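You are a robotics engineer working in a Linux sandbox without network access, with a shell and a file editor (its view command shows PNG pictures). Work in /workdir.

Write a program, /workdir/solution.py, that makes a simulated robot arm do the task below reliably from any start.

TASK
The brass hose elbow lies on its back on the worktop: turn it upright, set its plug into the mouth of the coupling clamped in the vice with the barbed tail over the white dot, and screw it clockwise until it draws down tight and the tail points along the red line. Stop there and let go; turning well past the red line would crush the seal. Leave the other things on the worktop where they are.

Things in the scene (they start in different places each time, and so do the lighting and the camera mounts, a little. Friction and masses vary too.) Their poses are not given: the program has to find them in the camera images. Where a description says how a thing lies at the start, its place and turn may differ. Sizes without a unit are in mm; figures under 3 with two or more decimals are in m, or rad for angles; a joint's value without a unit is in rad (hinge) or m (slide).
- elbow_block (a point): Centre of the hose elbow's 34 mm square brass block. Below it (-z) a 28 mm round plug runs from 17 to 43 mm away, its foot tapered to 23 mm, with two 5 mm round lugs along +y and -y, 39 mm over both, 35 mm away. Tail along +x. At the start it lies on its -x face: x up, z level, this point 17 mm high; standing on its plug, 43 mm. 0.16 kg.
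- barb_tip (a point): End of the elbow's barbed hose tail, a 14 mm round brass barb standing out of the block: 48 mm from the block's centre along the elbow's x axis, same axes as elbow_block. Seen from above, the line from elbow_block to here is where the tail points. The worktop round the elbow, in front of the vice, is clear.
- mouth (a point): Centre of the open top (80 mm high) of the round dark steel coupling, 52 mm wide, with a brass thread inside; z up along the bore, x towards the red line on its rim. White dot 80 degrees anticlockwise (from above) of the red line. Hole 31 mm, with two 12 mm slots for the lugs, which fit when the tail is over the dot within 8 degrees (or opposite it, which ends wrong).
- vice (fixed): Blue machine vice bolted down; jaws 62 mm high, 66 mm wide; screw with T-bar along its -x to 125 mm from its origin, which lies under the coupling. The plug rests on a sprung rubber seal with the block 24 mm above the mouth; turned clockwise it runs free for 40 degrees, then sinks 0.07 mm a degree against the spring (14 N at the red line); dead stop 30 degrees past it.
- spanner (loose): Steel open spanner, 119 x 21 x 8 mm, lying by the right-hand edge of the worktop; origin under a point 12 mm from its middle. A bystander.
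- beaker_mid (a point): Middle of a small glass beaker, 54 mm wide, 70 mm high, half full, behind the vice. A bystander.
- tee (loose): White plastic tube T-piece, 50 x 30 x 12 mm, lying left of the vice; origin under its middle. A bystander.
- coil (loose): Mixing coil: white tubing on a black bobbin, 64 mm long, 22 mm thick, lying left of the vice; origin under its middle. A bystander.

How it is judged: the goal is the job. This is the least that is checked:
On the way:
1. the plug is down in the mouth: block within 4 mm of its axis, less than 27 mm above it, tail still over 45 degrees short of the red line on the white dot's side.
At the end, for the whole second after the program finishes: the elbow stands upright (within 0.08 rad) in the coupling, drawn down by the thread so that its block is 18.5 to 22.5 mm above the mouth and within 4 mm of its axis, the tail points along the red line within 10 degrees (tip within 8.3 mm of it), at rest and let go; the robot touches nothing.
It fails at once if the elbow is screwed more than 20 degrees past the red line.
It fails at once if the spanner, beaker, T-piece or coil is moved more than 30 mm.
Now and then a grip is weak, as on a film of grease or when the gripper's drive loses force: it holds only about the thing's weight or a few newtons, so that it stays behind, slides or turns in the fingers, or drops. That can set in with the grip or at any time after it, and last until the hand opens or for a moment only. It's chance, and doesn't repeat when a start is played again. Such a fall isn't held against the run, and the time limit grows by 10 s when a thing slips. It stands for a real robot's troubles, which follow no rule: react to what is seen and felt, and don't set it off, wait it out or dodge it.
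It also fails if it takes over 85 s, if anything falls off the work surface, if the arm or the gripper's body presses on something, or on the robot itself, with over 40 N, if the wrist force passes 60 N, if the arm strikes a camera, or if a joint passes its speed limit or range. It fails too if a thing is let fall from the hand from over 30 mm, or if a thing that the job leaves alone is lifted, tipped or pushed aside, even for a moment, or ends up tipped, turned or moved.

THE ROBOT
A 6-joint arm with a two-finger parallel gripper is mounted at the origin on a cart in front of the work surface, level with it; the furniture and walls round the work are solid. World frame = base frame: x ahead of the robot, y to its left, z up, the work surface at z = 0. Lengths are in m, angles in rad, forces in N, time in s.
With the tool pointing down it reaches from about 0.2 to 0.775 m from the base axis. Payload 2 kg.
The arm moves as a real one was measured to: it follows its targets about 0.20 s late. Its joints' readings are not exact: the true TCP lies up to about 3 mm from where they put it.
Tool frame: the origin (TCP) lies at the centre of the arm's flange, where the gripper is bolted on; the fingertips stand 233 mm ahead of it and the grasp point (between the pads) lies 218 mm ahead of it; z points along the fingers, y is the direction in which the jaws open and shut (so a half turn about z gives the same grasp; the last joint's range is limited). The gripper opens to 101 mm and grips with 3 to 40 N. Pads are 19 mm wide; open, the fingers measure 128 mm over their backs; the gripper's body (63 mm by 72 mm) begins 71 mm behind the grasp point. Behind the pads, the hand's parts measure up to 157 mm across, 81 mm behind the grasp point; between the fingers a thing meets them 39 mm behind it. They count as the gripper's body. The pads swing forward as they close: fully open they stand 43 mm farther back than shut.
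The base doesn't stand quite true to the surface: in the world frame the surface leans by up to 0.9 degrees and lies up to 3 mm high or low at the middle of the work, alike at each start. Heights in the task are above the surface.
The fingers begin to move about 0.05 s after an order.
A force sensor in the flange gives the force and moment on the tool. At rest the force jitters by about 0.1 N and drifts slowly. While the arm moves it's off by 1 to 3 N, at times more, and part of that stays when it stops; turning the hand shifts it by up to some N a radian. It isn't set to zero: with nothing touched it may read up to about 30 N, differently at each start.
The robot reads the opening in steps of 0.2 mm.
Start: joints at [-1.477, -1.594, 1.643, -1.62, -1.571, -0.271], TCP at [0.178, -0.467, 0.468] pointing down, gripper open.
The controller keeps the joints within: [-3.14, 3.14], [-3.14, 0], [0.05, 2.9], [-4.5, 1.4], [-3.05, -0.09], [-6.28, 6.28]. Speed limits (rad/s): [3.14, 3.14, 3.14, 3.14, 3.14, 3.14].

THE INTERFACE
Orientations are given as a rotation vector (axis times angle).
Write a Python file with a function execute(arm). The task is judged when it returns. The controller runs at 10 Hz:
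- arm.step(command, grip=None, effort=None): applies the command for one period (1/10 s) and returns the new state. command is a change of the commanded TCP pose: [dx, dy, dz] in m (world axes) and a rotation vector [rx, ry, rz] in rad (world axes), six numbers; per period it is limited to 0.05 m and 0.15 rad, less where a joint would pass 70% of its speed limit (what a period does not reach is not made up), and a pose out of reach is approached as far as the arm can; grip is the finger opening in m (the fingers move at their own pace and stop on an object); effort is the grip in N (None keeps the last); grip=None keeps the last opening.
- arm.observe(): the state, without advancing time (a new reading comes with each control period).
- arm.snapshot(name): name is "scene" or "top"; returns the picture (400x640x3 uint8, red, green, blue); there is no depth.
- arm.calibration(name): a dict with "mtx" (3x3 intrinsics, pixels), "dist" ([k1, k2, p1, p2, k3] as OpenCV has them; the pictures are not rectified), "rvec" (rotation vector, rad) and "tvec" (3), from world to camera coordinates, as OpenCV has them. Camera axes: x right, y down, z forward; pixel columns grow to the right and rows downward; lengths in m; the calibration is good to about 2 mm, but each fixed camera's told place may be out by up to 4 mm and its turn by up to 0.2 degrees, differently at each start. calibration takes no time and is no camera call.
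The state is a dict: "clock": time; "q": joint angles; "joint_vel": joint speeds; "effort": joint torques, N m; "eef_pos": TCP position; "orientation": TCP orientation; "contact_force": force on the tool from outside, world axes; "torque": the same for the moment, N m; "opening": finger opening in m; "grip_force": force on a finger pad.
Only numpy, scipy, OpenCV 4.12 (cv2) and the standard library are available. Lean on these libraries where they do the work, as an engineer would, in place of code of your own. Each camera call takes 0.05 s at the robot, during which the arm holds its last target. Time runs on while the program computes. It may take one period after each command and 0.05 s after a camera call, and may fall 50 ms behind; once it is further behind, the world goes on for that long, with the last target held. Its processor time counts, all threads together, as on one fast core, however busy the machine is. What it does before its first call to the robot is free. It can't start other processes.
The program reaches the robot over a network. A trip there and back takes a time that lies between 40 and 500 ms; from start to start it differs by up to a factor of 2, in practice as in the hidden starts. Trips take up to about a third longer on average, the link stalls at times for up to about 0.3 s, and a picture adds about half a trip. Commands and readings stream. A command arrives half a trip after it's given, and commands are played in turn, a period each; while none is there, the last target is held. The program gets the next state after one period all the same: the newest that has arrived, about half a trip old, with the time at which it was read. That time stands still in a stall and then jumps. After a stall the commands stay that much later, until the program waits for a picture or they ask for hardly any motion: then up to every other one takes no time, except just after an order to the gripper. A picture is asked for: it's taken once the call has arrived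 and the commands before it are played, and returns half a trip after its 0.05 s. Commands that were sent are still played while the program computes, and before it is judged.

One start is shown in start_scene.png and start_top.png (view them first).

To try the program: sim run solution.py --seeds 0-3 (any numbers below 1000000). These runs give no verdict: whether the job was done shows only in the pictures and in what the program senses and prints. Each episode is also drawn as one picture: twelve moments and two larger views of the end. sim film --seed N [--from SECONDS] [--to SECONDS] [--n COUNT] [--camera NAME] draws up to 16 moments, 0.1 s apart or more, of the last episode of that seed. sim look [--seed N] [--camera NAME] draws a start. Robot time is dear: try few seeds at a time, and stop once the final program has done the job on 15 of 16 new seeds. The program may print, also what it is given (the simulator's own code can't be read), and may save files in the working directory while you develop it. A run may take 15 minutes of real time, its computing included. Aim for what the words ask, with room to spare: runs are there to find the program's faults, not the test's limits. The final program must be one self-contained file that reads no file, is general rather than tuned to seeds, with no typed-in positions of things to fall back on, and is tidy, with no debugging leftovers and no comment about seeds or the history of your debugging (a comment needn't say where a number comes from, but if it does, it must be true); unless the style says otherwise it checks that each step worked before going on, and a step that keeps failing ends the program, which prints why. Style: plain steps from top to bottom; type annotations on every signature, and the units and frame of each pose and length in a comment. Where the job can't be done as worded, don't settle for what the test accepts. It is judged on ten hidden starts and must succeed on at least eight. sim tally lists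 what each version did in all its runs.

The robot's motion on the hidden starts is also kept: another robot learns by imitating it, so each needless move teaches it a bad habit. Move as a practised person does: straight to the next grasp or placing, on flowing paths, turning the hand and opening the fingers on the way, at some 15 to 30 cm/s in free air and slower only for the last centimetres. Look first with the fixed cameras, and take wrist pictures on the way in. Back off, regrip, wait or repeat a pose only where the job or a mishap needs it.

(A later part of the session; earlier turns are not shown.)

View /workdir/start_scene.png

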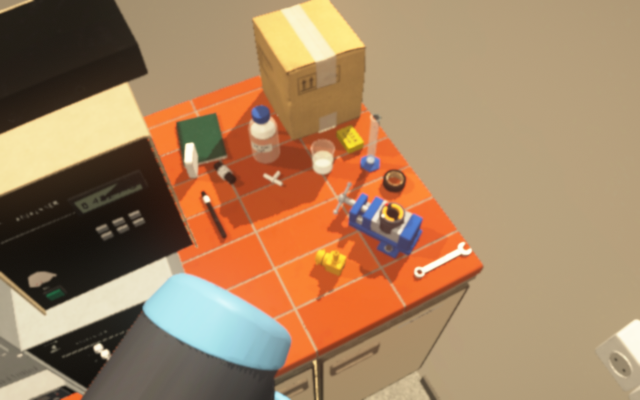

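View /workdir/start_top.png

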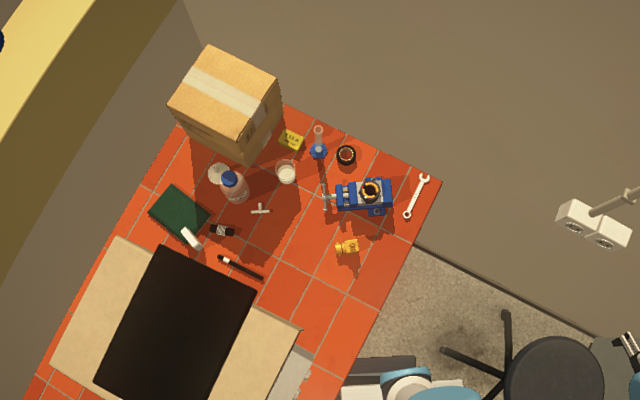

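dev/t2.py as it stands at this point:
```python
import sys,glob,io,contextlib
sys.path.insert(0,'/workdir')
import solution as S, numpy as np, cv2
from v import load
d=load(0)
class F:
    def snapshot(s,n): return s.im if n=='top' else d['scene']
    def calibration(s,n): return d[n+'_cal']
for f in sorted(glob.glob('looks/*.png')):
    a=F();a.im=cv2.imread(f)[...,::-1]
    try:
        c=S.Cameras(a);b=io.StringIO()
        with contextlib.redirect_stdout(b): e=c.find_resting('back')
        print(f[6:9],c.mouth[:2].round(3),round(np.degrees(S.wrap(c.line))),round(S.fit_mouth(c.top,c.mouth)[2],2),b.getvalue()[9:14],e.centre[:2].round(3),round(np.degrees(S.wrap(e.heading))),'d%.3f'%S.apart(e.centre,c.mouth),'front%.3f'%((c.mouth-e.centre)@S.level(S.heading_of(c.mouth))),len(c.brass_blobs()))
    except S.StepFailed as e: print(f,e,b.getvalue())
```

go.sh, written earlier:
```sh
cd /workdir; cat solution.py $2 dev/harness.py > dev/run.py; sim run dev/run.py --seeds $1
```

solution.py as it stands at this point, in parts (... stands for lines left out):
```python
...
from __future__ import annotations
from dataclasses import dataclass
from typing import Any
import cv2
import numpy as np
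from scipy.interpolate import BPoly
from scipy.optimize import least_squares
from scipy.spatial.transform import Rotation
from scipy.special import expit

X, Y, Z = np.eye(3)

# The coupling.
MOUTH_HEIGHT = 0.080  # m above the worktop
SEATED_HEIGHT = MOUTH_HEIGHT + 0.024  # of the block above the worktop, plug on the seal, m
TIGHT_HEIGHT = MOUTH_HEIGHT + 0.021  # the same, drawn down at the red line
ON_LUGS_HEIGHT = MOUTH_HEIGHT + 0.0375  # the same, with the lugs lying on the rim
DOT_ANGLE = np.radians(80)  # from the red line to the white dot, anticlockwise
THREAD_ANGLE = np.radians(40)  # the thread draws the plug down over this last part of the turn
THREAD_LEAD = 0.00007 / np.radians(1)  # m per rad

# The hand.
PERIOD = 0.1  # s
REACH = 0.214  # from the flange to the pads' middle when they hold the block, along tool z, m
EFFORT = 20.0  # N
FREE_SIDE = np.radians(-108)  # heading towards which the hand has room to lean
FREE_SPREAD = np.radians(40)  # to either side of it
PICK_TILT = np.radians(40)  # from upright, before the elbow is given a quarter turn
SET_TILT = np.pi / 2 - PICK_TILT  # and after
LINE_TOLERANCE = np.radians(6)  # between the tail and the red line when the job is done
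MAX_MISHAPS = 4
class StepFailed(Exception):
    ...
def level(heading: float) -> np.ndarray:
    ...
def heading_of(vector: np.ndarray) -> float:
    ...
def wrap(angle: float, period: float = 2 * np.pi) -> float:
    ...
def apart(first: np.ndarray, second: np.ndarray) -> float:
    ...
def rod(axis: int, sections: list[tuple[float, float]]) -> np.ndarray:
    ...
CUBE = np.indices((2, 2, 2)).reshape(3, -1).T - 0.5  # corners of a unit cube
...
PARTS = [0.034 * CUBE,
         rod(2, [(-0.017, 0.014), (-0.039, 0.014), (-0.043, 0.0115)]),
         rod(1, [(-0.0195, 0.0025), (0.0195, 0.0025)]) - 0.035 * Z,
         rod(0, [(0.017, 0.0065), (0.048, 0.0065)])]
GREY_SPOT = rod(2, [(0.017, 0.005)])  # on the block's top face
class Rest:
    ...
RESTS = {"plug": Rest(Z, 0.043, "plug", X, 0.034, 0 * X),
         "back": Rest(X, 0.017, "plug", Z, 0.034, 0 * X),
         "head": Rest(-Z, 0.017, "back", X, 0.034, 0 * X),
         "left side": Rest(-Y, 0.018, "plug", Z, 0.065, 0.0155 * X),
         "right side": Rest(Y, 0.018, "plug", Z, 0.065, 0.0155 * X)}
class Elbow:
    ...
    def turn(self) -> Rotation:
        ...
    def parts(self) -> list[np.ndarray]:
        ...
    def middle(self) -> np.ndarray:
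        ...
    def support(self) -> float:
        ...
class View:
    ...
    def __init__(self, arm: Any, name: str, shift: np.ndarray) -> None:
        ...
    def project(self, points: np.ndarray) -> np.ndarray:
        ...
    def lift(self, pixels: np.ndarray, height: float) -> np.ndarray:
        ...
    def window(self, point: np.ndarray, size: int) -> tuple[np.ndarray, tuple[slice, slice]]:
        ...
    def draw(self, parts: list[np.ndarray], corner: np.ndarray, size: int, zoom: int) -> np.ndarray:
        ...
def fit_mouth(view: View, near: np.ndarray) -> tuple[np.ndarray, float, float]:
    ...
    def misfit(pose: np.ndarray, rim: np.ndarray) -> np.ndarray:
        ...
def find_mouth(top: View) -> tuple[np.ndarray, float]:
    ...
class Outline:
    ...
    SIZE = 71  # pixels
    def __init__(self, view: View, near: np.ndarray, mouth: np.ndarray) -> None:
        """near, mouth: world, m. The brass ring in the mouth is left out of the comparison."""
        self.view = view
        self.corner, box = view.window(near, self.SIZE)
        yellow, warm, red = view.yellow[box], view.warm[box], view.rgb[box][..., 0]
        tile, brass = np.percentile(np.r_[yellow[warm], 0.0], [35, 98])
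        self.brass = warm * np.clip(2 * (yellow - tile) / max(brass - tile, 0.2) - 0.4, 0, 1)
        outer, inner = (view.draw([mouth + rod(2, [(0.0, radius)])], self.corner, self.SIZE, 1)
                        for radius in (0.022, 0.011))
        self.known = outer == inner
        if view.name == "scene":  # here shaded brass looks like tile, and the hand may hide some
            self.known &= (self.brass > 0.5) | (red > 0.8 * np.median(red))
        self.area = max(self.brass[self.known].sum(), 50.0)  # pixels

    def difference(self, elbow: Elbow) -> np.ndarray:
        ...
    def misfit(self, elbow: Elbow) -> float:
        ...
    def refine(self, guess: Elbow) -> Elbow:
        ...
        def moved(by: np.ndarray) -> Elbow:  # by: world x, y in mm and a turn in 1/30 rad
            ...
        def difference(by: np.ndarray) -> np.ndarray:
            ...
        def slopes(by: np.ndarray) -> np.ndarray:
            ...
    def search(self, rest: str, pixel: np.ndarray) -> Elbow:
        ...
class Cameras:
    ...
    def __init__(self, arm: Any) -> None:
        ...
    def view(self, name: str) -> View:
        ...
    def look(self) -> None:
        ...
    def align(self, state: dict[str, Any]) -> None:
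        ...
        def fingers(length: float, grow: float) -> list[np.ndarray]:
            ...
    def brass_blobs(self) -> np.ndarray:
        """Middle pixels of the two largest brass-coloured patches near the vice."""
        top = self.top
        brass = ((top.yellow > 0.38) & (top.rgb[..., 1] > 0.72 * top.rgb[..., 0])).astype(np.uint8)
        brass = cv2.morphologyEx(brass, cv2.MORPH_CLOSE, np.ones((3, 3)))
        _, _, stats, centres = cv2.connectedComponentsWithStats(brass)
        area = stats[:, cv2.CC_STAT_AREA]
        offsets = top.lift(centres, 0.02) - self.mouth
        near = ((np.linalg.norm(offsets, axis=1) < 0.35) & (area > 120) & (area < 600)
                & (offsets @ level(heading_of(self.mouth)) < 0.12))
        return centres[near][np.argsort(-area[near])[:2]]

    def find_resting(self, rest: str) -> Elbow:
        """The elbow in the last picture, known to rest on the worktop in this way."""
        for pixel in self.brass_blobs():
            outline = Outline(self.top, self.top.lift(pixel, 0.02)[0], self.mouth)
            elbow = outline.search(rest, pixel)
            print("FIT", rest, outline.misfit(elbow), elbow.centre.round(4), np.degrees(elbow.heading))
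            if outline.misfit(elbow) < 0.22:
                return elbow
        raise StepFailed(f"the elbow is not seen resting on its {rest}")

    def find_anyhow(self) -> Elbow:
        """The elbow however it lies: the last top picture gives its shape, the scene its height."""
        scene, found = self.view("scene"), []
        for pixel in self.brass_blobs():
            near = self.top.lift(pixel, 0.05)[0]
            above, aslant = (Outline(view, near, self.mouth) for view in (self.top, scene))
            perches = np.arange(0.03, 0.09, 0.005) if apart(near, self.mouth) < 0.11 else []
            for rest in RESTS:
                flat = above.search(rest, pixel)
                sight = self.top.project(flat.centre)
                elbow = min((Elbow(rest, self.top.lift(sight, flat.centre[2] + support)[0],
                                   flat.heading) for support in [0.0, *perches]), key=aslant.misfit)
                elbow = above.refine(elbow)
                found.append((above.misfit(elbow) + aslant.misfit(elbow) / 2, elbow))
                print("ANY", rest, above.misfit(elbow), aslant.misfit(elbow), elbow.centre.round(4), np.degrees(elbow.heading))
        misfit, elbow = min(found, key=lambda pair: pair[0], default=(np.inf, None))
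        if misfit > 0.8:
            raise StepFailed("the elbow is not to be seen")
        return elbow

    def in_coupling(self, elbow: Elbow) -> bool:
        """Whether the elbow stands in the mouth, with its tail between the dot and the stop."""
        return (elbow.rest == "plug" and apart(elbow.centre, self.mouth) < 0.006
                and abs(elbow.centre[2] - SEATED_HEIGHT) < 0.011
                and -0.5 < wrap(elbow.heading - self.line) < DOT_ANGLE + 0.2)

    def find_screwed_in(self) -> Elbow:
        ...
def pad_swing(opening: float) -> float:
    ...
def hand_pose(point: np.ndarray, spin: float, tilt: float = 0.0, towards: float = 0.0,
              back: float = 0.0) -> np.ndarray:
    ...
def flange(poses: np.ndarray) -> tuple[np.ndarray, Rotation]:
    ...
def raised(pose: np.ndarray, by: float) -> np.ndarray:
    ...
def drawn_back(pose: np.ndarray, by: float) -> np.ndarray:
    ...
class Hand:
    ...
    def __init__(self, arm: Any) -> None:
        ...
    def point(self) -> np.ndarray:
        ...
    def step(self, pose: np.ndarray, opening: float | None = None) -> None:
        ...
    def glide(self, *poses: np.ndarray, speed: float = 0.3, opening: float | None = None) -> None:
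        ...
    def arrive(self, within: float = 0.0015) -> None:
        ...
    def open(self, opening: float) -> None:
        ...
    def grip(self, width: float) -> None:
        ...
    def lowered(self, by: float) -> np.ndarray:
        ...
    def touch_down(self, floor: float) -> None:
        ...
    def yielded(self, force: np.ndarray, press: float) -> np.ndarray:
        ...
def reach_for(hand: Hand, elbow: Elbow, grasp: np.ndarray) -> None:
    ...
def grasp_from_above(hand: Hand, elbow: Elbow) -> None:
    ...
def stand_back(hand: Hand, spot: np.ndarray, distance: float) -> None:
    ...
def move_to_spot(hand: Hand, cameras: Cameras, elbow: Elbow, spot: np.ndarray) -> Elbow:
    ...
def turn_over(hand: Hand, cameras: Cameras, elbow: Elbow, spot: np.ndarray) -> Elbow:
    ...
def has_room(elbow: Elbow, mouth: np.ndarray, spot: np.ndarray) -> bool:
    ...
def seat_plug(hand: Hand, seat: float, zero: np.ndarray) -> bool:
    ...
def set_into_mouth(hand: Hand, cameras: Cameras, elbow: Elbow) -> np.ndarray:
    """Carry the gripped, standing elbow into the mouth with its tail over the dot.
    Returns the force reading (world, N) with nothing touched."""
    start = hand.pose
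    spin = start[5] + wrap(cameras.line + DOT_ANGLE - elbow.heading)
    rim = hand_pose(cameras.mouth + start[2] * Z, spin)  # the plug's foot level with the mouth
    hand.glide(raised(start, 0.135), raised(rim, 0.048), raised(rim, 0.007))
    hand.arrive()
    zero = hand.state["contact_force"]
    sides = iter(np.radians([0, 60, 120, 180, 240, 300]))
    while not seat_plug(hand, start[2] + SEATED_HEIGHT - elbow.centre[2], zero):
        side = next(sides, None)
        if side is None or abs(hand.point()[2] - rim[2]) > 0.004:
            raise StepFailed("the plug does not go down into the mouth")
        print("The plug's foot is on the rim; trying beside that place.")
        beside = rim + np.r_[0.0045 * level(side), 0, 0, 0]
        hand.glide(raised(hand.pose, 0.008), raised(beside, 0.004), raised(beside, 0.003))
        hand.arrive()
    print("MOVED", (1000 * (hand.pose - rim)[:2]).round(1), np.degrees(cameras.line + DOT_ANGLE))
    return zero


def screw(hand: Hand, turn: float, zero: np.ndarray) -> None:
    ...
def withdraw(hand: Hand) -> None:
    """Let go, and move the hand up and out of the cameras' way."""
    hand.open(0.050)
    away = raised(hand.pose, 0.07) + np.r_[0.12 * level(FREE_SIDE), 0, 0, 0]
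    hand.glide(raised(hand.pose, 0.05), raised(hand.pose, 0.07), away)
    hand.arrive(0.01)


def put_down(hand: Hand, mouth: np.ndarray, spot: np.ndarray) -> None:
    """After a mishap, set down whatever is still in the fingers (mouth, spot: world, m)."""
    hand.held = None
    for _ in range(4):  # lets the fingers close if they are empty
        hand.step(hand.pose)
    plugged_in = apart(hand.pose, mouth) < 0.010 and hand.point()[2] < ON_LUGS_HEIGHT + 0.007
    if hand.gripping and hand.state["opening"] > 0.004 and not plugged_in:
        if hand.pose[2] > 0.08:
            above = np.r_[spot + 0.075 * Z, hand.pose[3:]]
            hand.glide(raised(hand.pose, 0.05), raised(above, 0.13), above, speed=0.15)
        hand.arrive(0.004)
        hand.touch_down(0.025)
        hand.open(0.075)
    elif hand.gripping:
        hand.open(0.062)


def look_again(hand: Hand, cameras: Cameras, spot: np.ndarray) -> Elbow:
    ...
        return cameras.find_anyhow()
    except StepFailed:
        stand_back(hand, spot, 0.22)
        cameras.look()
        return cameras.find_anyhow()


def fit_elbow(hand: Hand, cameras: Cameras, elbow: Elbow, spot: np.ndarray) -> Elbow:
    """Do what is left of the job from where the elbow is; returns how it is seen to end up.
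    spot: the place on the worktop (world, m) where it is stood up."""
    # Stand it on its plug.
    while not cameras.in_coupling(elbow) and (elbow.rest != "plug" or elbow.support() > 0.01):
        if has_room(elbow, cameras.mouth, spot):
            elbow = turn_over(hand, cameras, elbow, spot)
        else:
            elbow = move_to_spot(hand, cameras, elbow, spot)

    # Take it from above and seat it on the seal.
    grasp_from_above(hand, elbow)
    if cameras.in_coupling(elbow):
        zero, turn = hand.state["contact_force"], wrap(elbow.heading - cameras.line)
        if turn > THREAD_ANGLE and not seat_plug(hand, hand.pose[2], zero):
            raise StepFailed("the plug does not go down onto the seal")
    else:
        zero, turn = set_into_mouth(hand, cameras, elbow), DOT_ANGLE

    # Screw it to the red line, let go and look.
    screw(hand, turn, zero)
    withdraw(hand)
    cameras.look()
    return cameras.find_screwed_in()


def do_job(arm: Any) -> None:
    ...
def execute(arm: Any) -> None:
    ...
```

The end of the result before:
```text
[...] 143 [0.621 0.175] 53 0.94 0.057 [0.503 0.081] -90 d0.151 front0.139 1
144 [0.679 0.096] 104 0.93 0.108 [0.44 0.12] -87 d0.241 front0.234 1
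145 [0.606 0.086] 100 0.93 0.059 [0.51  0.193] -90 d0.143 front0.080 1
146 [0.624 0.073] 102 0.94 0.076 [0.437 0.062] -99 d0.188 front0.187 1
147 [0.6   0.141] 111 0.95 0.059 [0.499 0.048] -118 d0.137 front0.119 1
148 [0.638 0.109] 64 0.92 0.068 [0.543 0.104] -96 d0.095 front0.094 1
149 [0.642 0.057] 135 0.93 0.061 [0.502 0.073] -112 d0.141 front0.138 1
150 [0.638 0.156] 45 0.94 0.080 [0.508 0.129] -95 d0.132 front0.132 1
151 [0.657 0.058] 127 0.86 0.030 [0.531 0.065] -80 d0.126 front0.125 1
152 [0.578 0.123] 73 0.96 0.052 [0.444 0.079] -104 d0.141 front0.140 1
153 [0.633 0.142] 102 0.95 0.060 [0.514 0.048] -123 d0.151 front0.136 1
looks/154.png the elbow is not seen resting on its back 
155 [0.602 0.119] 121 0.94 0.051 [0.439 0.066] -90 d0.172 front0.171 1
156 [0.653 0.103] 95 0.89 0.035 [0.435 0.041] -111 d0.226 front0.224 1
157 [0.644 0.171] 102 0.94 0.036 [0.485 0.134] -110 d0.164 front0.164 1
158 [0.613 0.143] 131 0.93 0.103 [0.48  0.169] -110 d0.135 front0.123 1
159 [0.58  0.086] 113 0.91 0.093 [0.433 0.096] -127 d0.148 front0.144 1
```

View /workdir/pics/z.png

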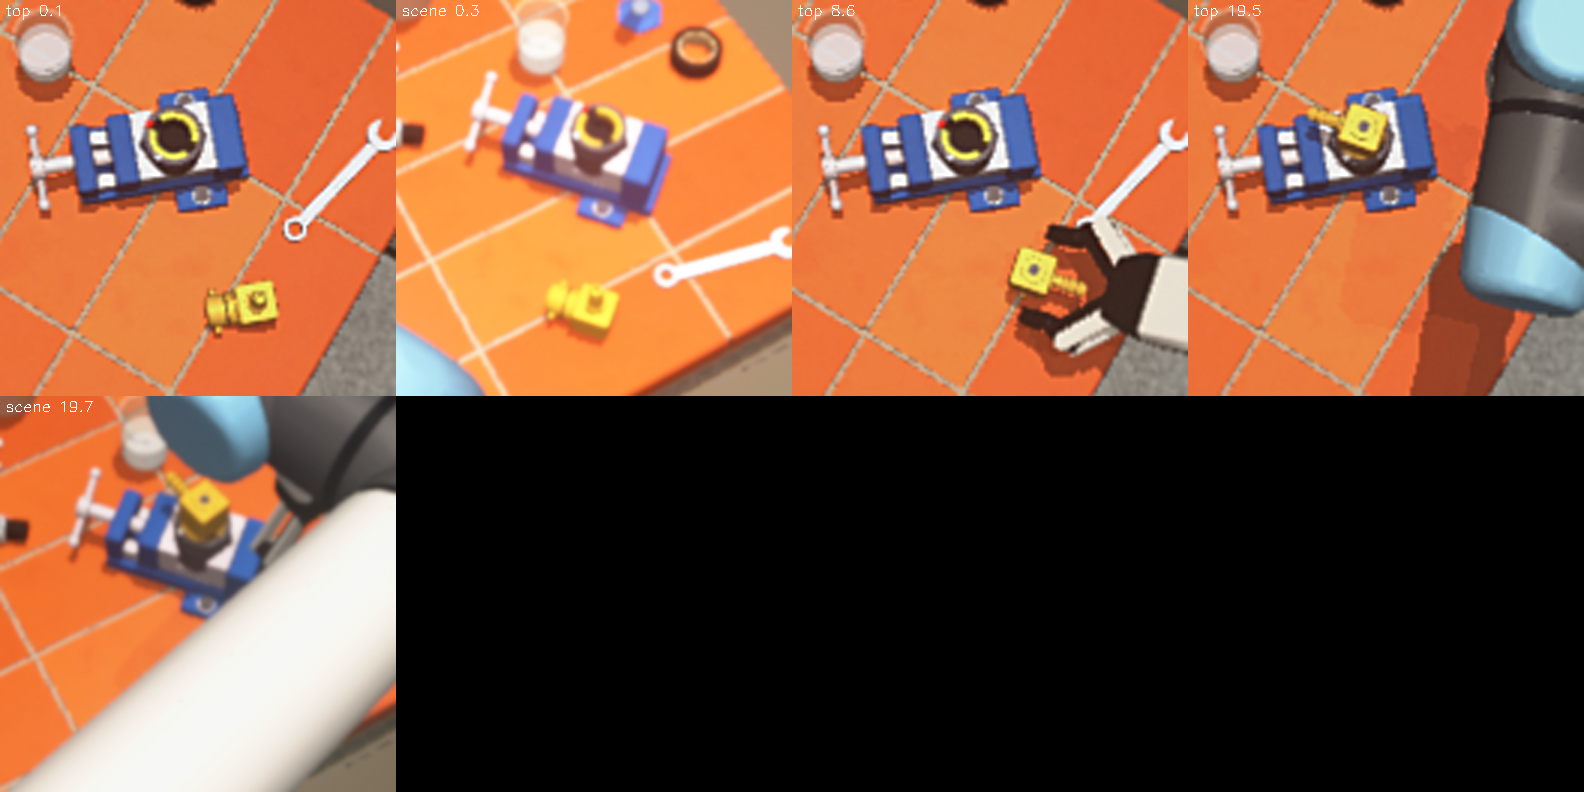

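```bash
cd /workdir/dev; python3 - <<'E'
import cv2,numpy as np
o=[];p=[]
for k in(111,141,154,116,125,100):
    im=cv2.imread(f'looks/{k}.png')[165:285,300:400];f=im.astype('f4')+1;b,g,r=f.transpose(2,0,1);y=(g-b)/r
    o.append(im);p.append(np.dstack([(y*350).clip(0,255)]*3).astype('u1'));w=(r-b)/r>.4
    print(k,np.percentile(y[w],[10,50,90,98,99.5]).round(2),np.percentile((g/r)[w],[10,50,90,98,99.5]).round(2))
cv2.imwrite('../pics/z.png',cv2.resize(np.vstack([np.hstack(o),np.hstack(p)]),None,fx=2.7,fy=2.7,interpolation=0))
E
```

View /workdir/pics/z.png

```text
111 [0.19 0.22 0.24 0.44 0.47] [0.38 0.41 0.53 0.75 0.81]
141 [0.2  0.22 0.25 0.47 0.48] [0.39 0.41 0.53 0.74 0.8 ]
154 [0.19 0.21 0.23 0.44 0.45] [0.4  0.43 0.51 0.72 0.76]
116 [0.22 0.26 0.31 0.51 0.57] [0.48 0.54 0.62 0.86 0.97]
125 [0.21 0.26 0.3  0.5  0.58] [0.46 0.51 0.6  0.81 0.95]
100 [0.2  0.25 0.3  0.55 0.58] [0.46 0.54 0.59 0.93 1.  ]
```

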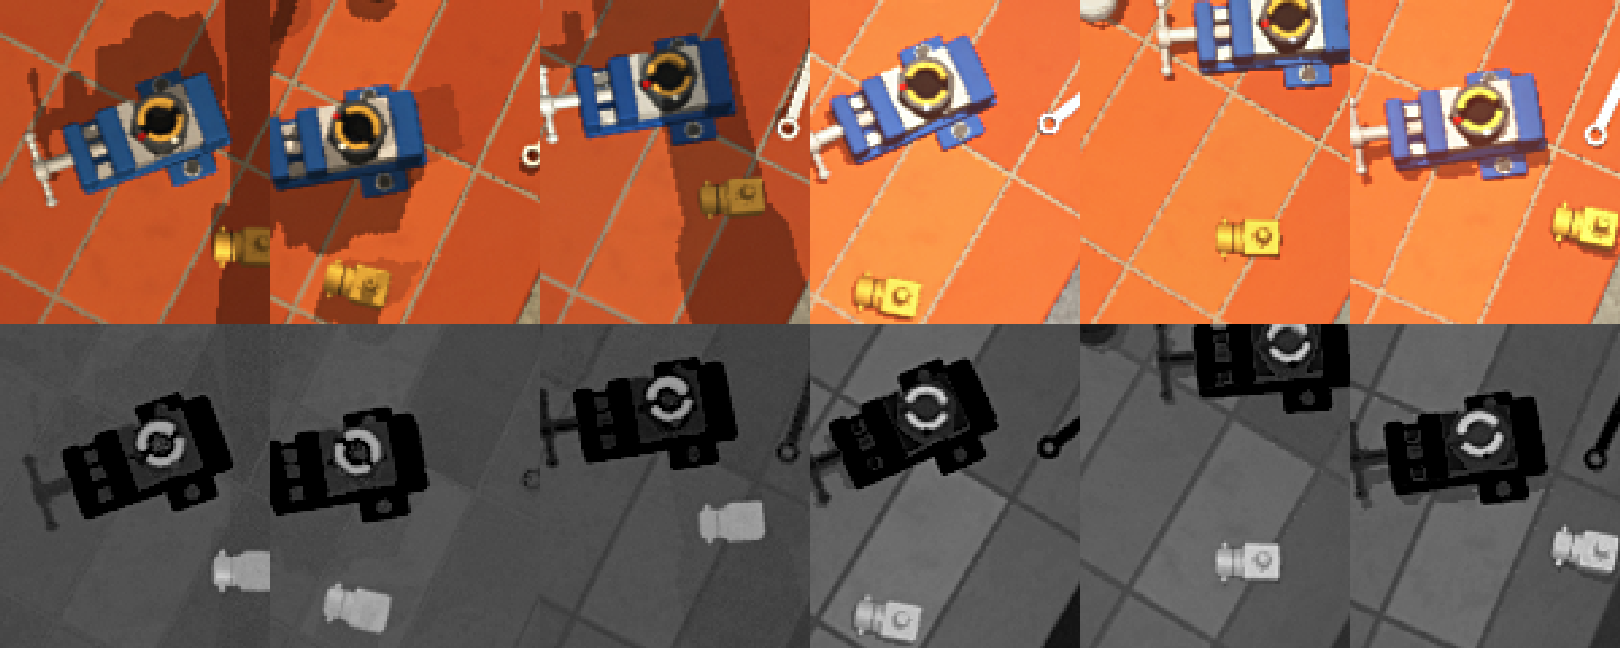

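```bash
cd /workdir; python3 - <<'E'
s=open('solution.py').read()
def rep(a,b):
    global s
    assert s.count(a)==1,a
    s=s.replace(a,b)
def between(a,b,new):
    global s
    i=s.index(a);j=s.index(b,i) if b else len(s);s=s[:i]+new+s[j:]
rep('''        brass = ((top.yellow > 0.38) & (top.rgb[..., 1] > 0.72 * top.rgb[..., 0])).astype(np.uint8)
''','''        box = top.window(self.mouth, 121)[1]
        tile = np.percentile(top.yellow[box][top.warm[box]], 75)
        brass = (top.warm & (top.yellow > tile + 0.12)).astype(np.uint8)
''')
rep('[35, 98])','[65, 98])')
rep('max(brass - tile, 0.2) - 0.4','max(brass - tile, 0.18) - 0.4')
rep('outline.misfit(elbow) < 0.22','outline.misfit(elbow) < 0.24')
rep('raised(start, 0.135), raised(rim, 0.048)','raised(start, 0.12), raised(rim, 0.036)')
rep('''                elbow = above.refine(elbow)
''','''                elbow = above.refine(elbow)
                if rest == "plug" and apart(elbow.centre, self.mouth) < 0.007:
                    elbow = self.fit_in_mouth(above, aslant, elbow.heading)
''')
between('    def in_coupling','# ------','''    def fit_in_mouth(self, above: Outline, aslant: Outline, heading: float) -> Elbow:
        """An elbow upright in the mouth with its tail near a heading: down, or up on its lugs."""
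        down, on_lugs = (Elbow("plug", np.r_[self.mouth[:2], height], heading)
                         for height in (DOWN_HEIGHT, ON_LUGS_HEIGHT))
        print("LUGS", aslant.misfit(down), aslant.misfit(on_lugs))
        return above.refine(on_lugs if aslant.misfit(on_lugs) < 0.7 * aslant.misfit(down) else down)

    def find_screwed_in(self) -> Elbow:
        """The elbow in the last picture, which should be in the coupling near the red line."""
        above, aslant = (Outline(view, self.mouth, self.mouth)
                         for view in (self.top, self.view("scene")))
        elbow = self.fit_in_mouth(above, aslant, self.line)
        print("END", above.misfit(elbow), (elbow.centre - self.mouth).round(4), np.degrees(wrap(elbow.heading-self.line)))
        if above.misfit(elbow) > 0.4 or not self.in_coupling(elbow):
            raise StepFailed("the elbow is not seen down in the coupling")
        return elbow

    def in_coupling(self, elbow: Elbow) -> bool:
        """Whether the plug is down in the mouth, with the tail between the dot and the stop."""
        return (elbow.rest == "plug" and apart(elbow.centre, self.mouth) < 0.007
                and MOUTH_HEIGHT < elbow.centre[2] < (SEATED_HEIGHT + ON_LUGS_HEIGHT) / 2
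                and -0.5 < wrap(elbow.heading - self.line) < DOT_ANGLE + 0.2)


''')
rep('''TIGHT_HEIGHT = MOUTH_HEIGHT + 0.021  # the same, drawn down at the red line''','''DOWN_HEIGHT = MOUTH_HEIGHT + 0.022  # the same, about, at any point of the turn''')
between('def put_down','def fit_elbow','''def plugged_in(hand: Hand, mouth: np.ndarray) -> bool:
    """Whether the hand is so low over the mouth (world, m) that the plug must be inside."""
    return apart(hand.pose, mouth) < 0.010 and hand.point()[2] < ON_LUGS_HEIGHT + 0.007


def put_down(hand: Hand, mouth: np.ndarray, spot: np.ndarray) -> None:
    """After a mishap, set down whatever is still in the fingers (mouth, spot: world, m)."""
    hand.held = None
    if not hand.gripping or plugged_in(hand, mouth):
        return
    for _ in range(4):  # empty fingers close meanwhile
        hand.step(hand.pose)
    if hand.state["opening"] > 0.004:
        if hand.pose[2] > 0.08:
            above = np.r_[spot + 0.075 * Z, hand.pose[3:]]
            hand.glide(raised(hand.pose, 0.05), raised(above, 0.13), above, speed=0.15)
        hand.arrive(0.004)
        hand.touch_down(0.025)
        hand.open(0.075)


def look_again(hand: Hand, cameras: Cameras, spot: np.ndarray) -> Elbow:
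    """Find the elbow after a mishap, from farther back if the hand hides it (spot: world, m)."""
    try:
        if plugged_in(hand, cameras.mouth):
            withdraw(hand)
        else:
            stand_back(hand, spot, 0.08)
        cameras.look()
        if not cameras.aligned:
            cameras.align(hand.arm.observe())
        return cameras.find_anyhow()
    except StepFailed:
        stand_back(hand, spot, 0.22)
        cameras.look()
        return cameras.find_anyhow()


''')
open('solution.py','w').write(s)
E
cd dev; python3 t2.py | awk '{print $1,$7,$6,$NF}' | sort -k2 | tail -8; python3 t2.py | grep -c not
cat > tamper.py <<'E'

_T={'n':0,'when':None}
def tamper(log,c,grip,effort):
    # drop the elbow a chosen number of periods after the k-th grip
    if _T['when'] is None:
        import os
        for i,w in enumerate(PLAN):
            try: os.mkdir(f'/workdir/dev/lock_{i}'); _T['when']=w; print('PLAN',w); break
            except FileExistsError: pass
    k,after=_T['when']
    starts=[i for i in range(1,len(log)) if log[i]['grip'] is None and log[i-1]['grip']==0]
    if len(starts)>=k and 't0' not in _T: _T['t0']=starts[k-1]
    if 't0' in _T:
        d=len(log)-_T['t0']-after
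        if 0<=d<2: grip=.046
        if d==2 and grip is None: grip=0.
    return c,grip,effort
E
rm -rf lock_*; (echo 'PLAN=[(1,2),(1,13),(1,18),(2,5)]'; cat tamper.py) > tp.py; sh go.sh 11-14 dev/tp.py
```

```text
108 [0.513 0.052 1
153 [0.515 0.068 1
121 [0.521 0.077 1
128 [0.523 0.048 1
123 [0.53 0.048 1
151 [0.531 0.042 1
154 [0.531 0.048 1
148 [0.543 0.109 1
0
seed 11: ran (42.66 s, 0.91 s of it while the program computed)
  peaks (forces smoothed over 0.04 s; joint_speed as a share of its limit): {'wrist_N': 19.02, 'joint_speed': 0.44}
  printed:
    FIT back 0.04291081994411184 [0.5142 0.0889 0.017 ] 249.00672337833362
    PLAN (1, 2)
    Mishap at 4.5 s: the elbow slipped in the fingers.
    TOUCH [0.5122 0.0835 0.0441] 5.475
    ALIGN 0.09230804
    SHIFT [-5.2  0.9 -0. ]
    ANY plug 0.265949373676891 0.3262306914648737 [0.5123 0.0933 0.043 ] 65.52209308622274
    ANY back 0.04399870710096271 0.08381912259318083 [0.516  0.0908 0.017 ] 252.6688186617114
    ANY head 0.22170917900228923 0.1919055761537881 [0.516 0.091 0.017] 67.23891004440492
    ANY left side 0.23412059089959064 0.2108472908056864 [0.5163 0.0906 0.018 ] 254.39650818375324
    ANY right side 0.23053646041072356 0.1867431918530138 [0.5158 0.0911 0.018 ] 253.62401886889813
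    Mishap at 10.7 s: the elbow slipped in the fingers.
    ANY plug 0.26701607558339174 0.321398724685368 [0.5055 0.148  0.043 ] 218.76116210884354
    ANY back 0.04192723308785583 0.05840751668159591 [0.5101 0.1478 0.017 ] 40.116114361521944
    ANY head 0.2217822114084718 0.16894089418755737 [0.5096 0.1474 0.017 ] 218.37736511232725
    ANY left side 0.23615843975104694 0.23137075222048525 [0.5095 0.148  0.018 ] 39.804508467096454
    ANY right side 0.23558565203179868 0.23996917318966782 [0.51   0.1477 0.018 ] 40.7060450437013
    TOUCH [0.5144 0.0889 0.0372] 20.8
    FIT back 0.05161558898732646 [0.5139 0.0872 0.017 ] 252.1206969708634
    TOUCH [0.5122 0.0824 0.0492] 28.3083
    ALIGN 0.067399636
    SHIFT [-5.7  0.4  0. ]
    FIT plug 0.0864227820803163 [0.515  0.0894 0.043 ] 252.08779679034524
    SEAT 0.0012543859091344034 [-2.8 -0.9  7.8] 36.8417
    MOVED [0. 0.] 117.72045399902606
    LUGS 0.14382311262383393 0.5032433540341937
    END 0.11084587702635261 [-0.0017  0.0005  0.022 ] 1.4921459715841572
    Done: the tail is seen 1.5 degrees off the red line.
    log 13
seed 12: ran (42.13 s, 0.6 s of it while the program computed)
  peaks (forces smoothed over 0.04 s; joint_speed as a share of its limit): {'wrist_N': 17.77, 'joint_speed': 0.48}
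  printed:
    FIT back 0.06576515902240063 [0.4267 0.1071 0.017 ] 266.59296527597513
    PLAN (1, 18)
    Mishap at 5.9 s: the elbow slipped in the fingers.
    TOUCH [0.5076 0.1297 0.0389] 10.7667
    ALIGN 0.07005915
    SHIFT [-1.3  3.3 -0. ]
    ANY plug 0.25949648113300083 0.5096983536657929 [0.472  0.1872 0.043 ] 297.8946219958766
    ANY back 0.08938867315673564 0.09124962016094967 [0.4746 0.1883 0.017 ] 114.94213335875995
    ANY head 0.21546997271937657 0.24221865351366023 [0.475 0.188 0.017] 296.57169487074674
    ANY left side 0.29255293577261304 0.20878112776428737 [0.4741 0.1881 0.018 ] 116.21329061898484
    ANY right side 0.3020948711682834 0.23588004114518124 [0.4747 0.1881 0.018 ] 116.01079652012668
    TOUCH [0.535  0.1452 0.0357] 20.1083
    FIT back 0.10717127305787803 [0.5371 0.1451 0.017 ] 253.86469367360158
    TOUCH [0.5333 0.1388 0.049 ] 27.4167
    ALIGN 0.06173703
    SHIFT [-1.3  3.7  0. ]
    FIT plug 0.12556355704835967 [0.5375 0.145  0.043 ] 250.93577761477923
    SEAT 0.000739573451437131 [-2.2  0.6  7.8] 36.25
    MOVED [0. 0.] 120.64328811385994
    LUGS 0.15239078588749394 0.6093557626353375
    END 0.13616976054188307 [-0.0016 -0.0002  0.022 ] -0.5531318772855839
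    Done: the tail is seen 0.6 degrees off the red line.
    log 12
seed 13: stopped at 85.00 s: out of time (85.0 s, 1.68 s of it while the program computed)
  peaks (forces smoothed over 0.04 s; joint_speed as a share of its limit): {'wrist_N': 17.72, 'joint_speed': 0.55}
  printed:
    FIT back 0.08147052427317478 [0.4862 0.1319 0.017 ] 259.47460077437324
    PLAN (2, 5)
    TOUCH [0.5236 0.1359 0.0483] 8.425
    ALIGN 0.043053444
    SHIFT [ 1.3  2.9 -0. ]
    FIT plug 0.08718795864924611 [0.527  0.1414 0.043 ] 251.10243209708793
    Mishap at 11.4 s: the elbow slipped in the fingers.
    TOUCH [0.5258 0.1425 0.0242] 20.025
    ANY plug 0.30210524657231835 0.40946491879657165 [0.4603 0.1353 0.043 ] 286.1115500644766
    ANY back 0.19820631188846516 0.2011411353514325 [0.4597 0.1325 0.017 ] 205.347105558811
    ANY head 0.2558167286244044 0.15743912191858295 [0.4613 0.134  0.017 ] 289.147260140463
    ANY left side 0.37329035457186716 0.35092241448983624 [0.4649 0.1247 0.018 ] 223.5337619984819
    ANY right side 0.07267604296209122 0.052665967737670585 [0.459  0.1334 0.018 ] 203.0336581968118
    TOUCH [0.5258 0.1425 0.0143] 29.1667
    FIT right side 0.06734335461831648 [0.5123 0.1456 0.018 ] 254.49964404992352
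    TOUCH [0.5259 0.1427 0.0459] 35.95
    ALIGN 0.046821777
    SHIFT [ 1.3  2.9 -0. ]
    FIT plug 0.07557841125519149 [0.5418 0.1337 0.043 ] 161.82781309617204
    Mishap at 42.0 s: the fingers get no firm grip on the elbow.
    ANY plug 0.05015865147791132 1.0176480991788308 [0.5249 0.0531 0.043 ] 163.03290603558986
    ANY back 0.32064855081051824 1.4020455413183055 [0.5291 0.0507 0.017 ] 343.1043329247098
    ANY head 0.0903187574388867 1.2072560514232717 [0.5291 0.0507 0.017 ] 163.0521567898463
    ANY left side 0.4952361874827337 1.3602327578942681 [0.5293 0.0513 0.018 ] 341.62955904152426
    ANY right side 0.5022155124837958 1.2272405707859633 [0.5295 0.0498 0.018 ] 340.2105456706657
    Mishap at 48.0 s: the fingers get no firm grip on the elbow.
    ANY plug 0.2981512558897086 1.1249214469870432 [0.4993 0.0675 0.043 ] 75.34743518528423
    ANY back 0.19436062425177458 1.2925428658730138 [0.5026 0.0663 0.017 ] 256.56580690713764
    ANY head 0.254518093640861 1.352540190222045 [0.5026 0.0657 0.017 ] 75.28367272432952
    ANY left side 0.35524444596968874 1.1593725240160424 [0.5118 0.0828 0.018 ] 46.948715216953445
    ANY right side 0.0714592567640839 1.3361842992123925 [0.5018 0.0665 0.018 ] 254.64495135720367
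    Mishap at 53.6 s: the fingers get no firm grip on the elbow.
    ANY plug 0.21314053208429978 0.4691847491023299 [0.5186 0.0822 0.043 ] 263.2531942870518
    ANY back 0.3753523443310813 0.5089622139184327 [0.5224 0.0803 0.017 ] 88.94935400374312
    ANY head 0.12499134152064557 0.3390034008063849 [0.5212 0.0809 0.017 ] 265.2823803301675
    ANY left side 0.5654368324723136 0.7602852670905478 [0.5205 0.0809 0.018 ] 81.82126839896864
    ANY right side 0.5928402291815341 0.5913652109607103 [0.5229 0.0809 0.018 ] 79.79696511261723
    TOUCH [0.5236 0.1359 0.025 ] 61.325
    ALIGN 0.055296194
    SHIFT [ 1.3  2.5 -0. ]
    FIT back 0.07879049731406777 [0.5273 0.1416 0.017 ] 71.50554979466914
    TOUCH [0.5258 0.1425 0.0354] 70.9333
    FIT back 0.08127222401300119 [0.5271 0.1403 0.017 ] 253.58256182464447
    TOUCH [0.5238 0.136  0.0503] 78.2
    ALIGN 0.046546347
    SHIFT [ 1.3  2.9 -0. ]
    FIT plug 0.09847658664823106 [0.5272 0.1409 0.043 ] 250.8541880484559
seed 14: ran (83.3 s, 1.45 s of it while the program computed)
  peaks (forces smoothed over 0.04 s; joint_speed as a share of its limit): {'wrist_N': 51.53, 'joint_speed': 0.58}
  printed:
    FIT back 0.06210070881526539 [0.4989 0.1316 0.017 ] 257.79590014351896
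    PLAN (1, 13)
    Mishap at 5.7 s: the elbow slipped in the fingers.
    TOUCH [0.4974 0.1254 0.0534] 9.1167
    ALIGN 0.080518015
    SHIFT [-0.8  8.   0. ]
    ANY plug 0.2909323232856449 0.4727038014867443 [0.5134 0.124  0.043 ] 126.63425647950216
    ANY back 0.18296638851236963 0.22088088090971786 [0.518  0.1226 0.017 ] 306.5336109889162
    ANY head 0.2569433018891587 0.36294254457196873 [0.5168 0.125  0.017 ] 221.38762964529323
    ANY left side 0.05393081326693377 0.11269331650853907 [0.5182 0.1232 0.018 ] 307.63575190209787
    ANY right side 0.3635945731310368 0.3160144955586417 [0.5046 0.1341 0.018 ] 152.70817283266558
    TOUCH [0.499  0.1316 0.0139] 18.3583
    FIT left side 0.05607832864380942 [0.5131 0.1253 0.018 ] 250.27866057458218
    TOUCH [0.4991 0.1319 0.0461] 25.35
    ALIGN 0.069974646
    SHIFT [-1.2  6.7 -0. ]
    FIT plug 0.07919241785729038 [0.4836 0.1333 0.043 ] 342.6431025317859
    Mishap at 31.3 s: the fingers get no firm grip on the elbow.
    ANY plug 0.2735902235109139 0.974908336334817 [0.5005 0.0476 0.043 ] 78.33531839012072
    ANY back 0.19533939573475534 0.9982419786241157 [0.5049 0.0453 0.017 ] 253.55336410474033
    ANY head 0.27477043562141656 1.077667077316689 [0.5036 0.0452 0.017 ] 65.38442070273287
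    ANY left side 0.06679956179563634 1.0997836429641175 [0.5048 0.0456 0.018 ] 251.99689609369653
    ANY right side 0.3218988931951505 1.0554843572115786 [0.5056 0.0645 0.018 ] 98.91212997511177
    Mishap at 37.7 s: the fingers get no firm grip on the elbow.
    ANY plug 0.17342322160668072 0.37500983593654114 [0.5    0.0926 0.043 ] 192.70499338721018
    ANY back 0.34381260964419136 0.390835525890713 [0.5035 0.091  0.017 ] 8.665862697237037
    ANY head 0.087706869149698 0.1897703548300293 [0.504  0.0913 0.017 ] 193.49381534245254
    ANY left side 0.5207899631038946 0.5569966217113648 [0.5039 0.0923 0.018 ] 20.019853082686996
    ANY right side 0.5457526204241392 0.6902395141670994 [0.505  0.0883 0.018 ] -1.3692532187825406
    TOUCH [0.499  0.1316 0.0303] 45.3167
    FIT head 0.18320897854552504 [0.4996 0.1314 0.017 ] 252.7897698278598
    TOUCH [0.4967 0.125  0.0243] 52.6583
    ALIGN 0.039081182
    SHIFT [-0.8  7.2  0. ]
    FIT back 0.07763244329337861 [0.4987 0.1304 0.017 ] 73.21908831005308
    TOUCH [0.4989 0.1315 0.0354] 62.2167
    FIT back 0.0658465054432369 [0.498  0.1285 0.017 ] 252.0354255987123
    TOUCH [0.4969 0.1251 0.0506] 69.9917
    ALIGN 0.061201658
    SHIFT [-0.8  7.2  0. ]
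    FIT plug 0.08193524362738056 [0.4991 0.1305 0.043 ] 251.70752001389727
    SEAT -0.0029072252671907273 [-2.5 -0.2  7.3] 77.4167
    MOVED [0. 0.] 193.4087589919593
    LUGS 0.336007409660786 1.18858761798362
    END 0.11249578998320801 [-0.0008 -0.0008  0.022 ] 2.501379661884095
    Done: the tail is seen 2.5 degrees off the red line.
    log 14
seed 11 drawn, picture: /workdir/pics/film_32_11.png
seed 12 drawn, picture: /workdir/pics/film_32_12.png
seed 13 drawn, picture: /workdir/pics/film_32_13.png
seed 14 drawn, picture: /workdir/pics/film_32_14.png
4 run
```

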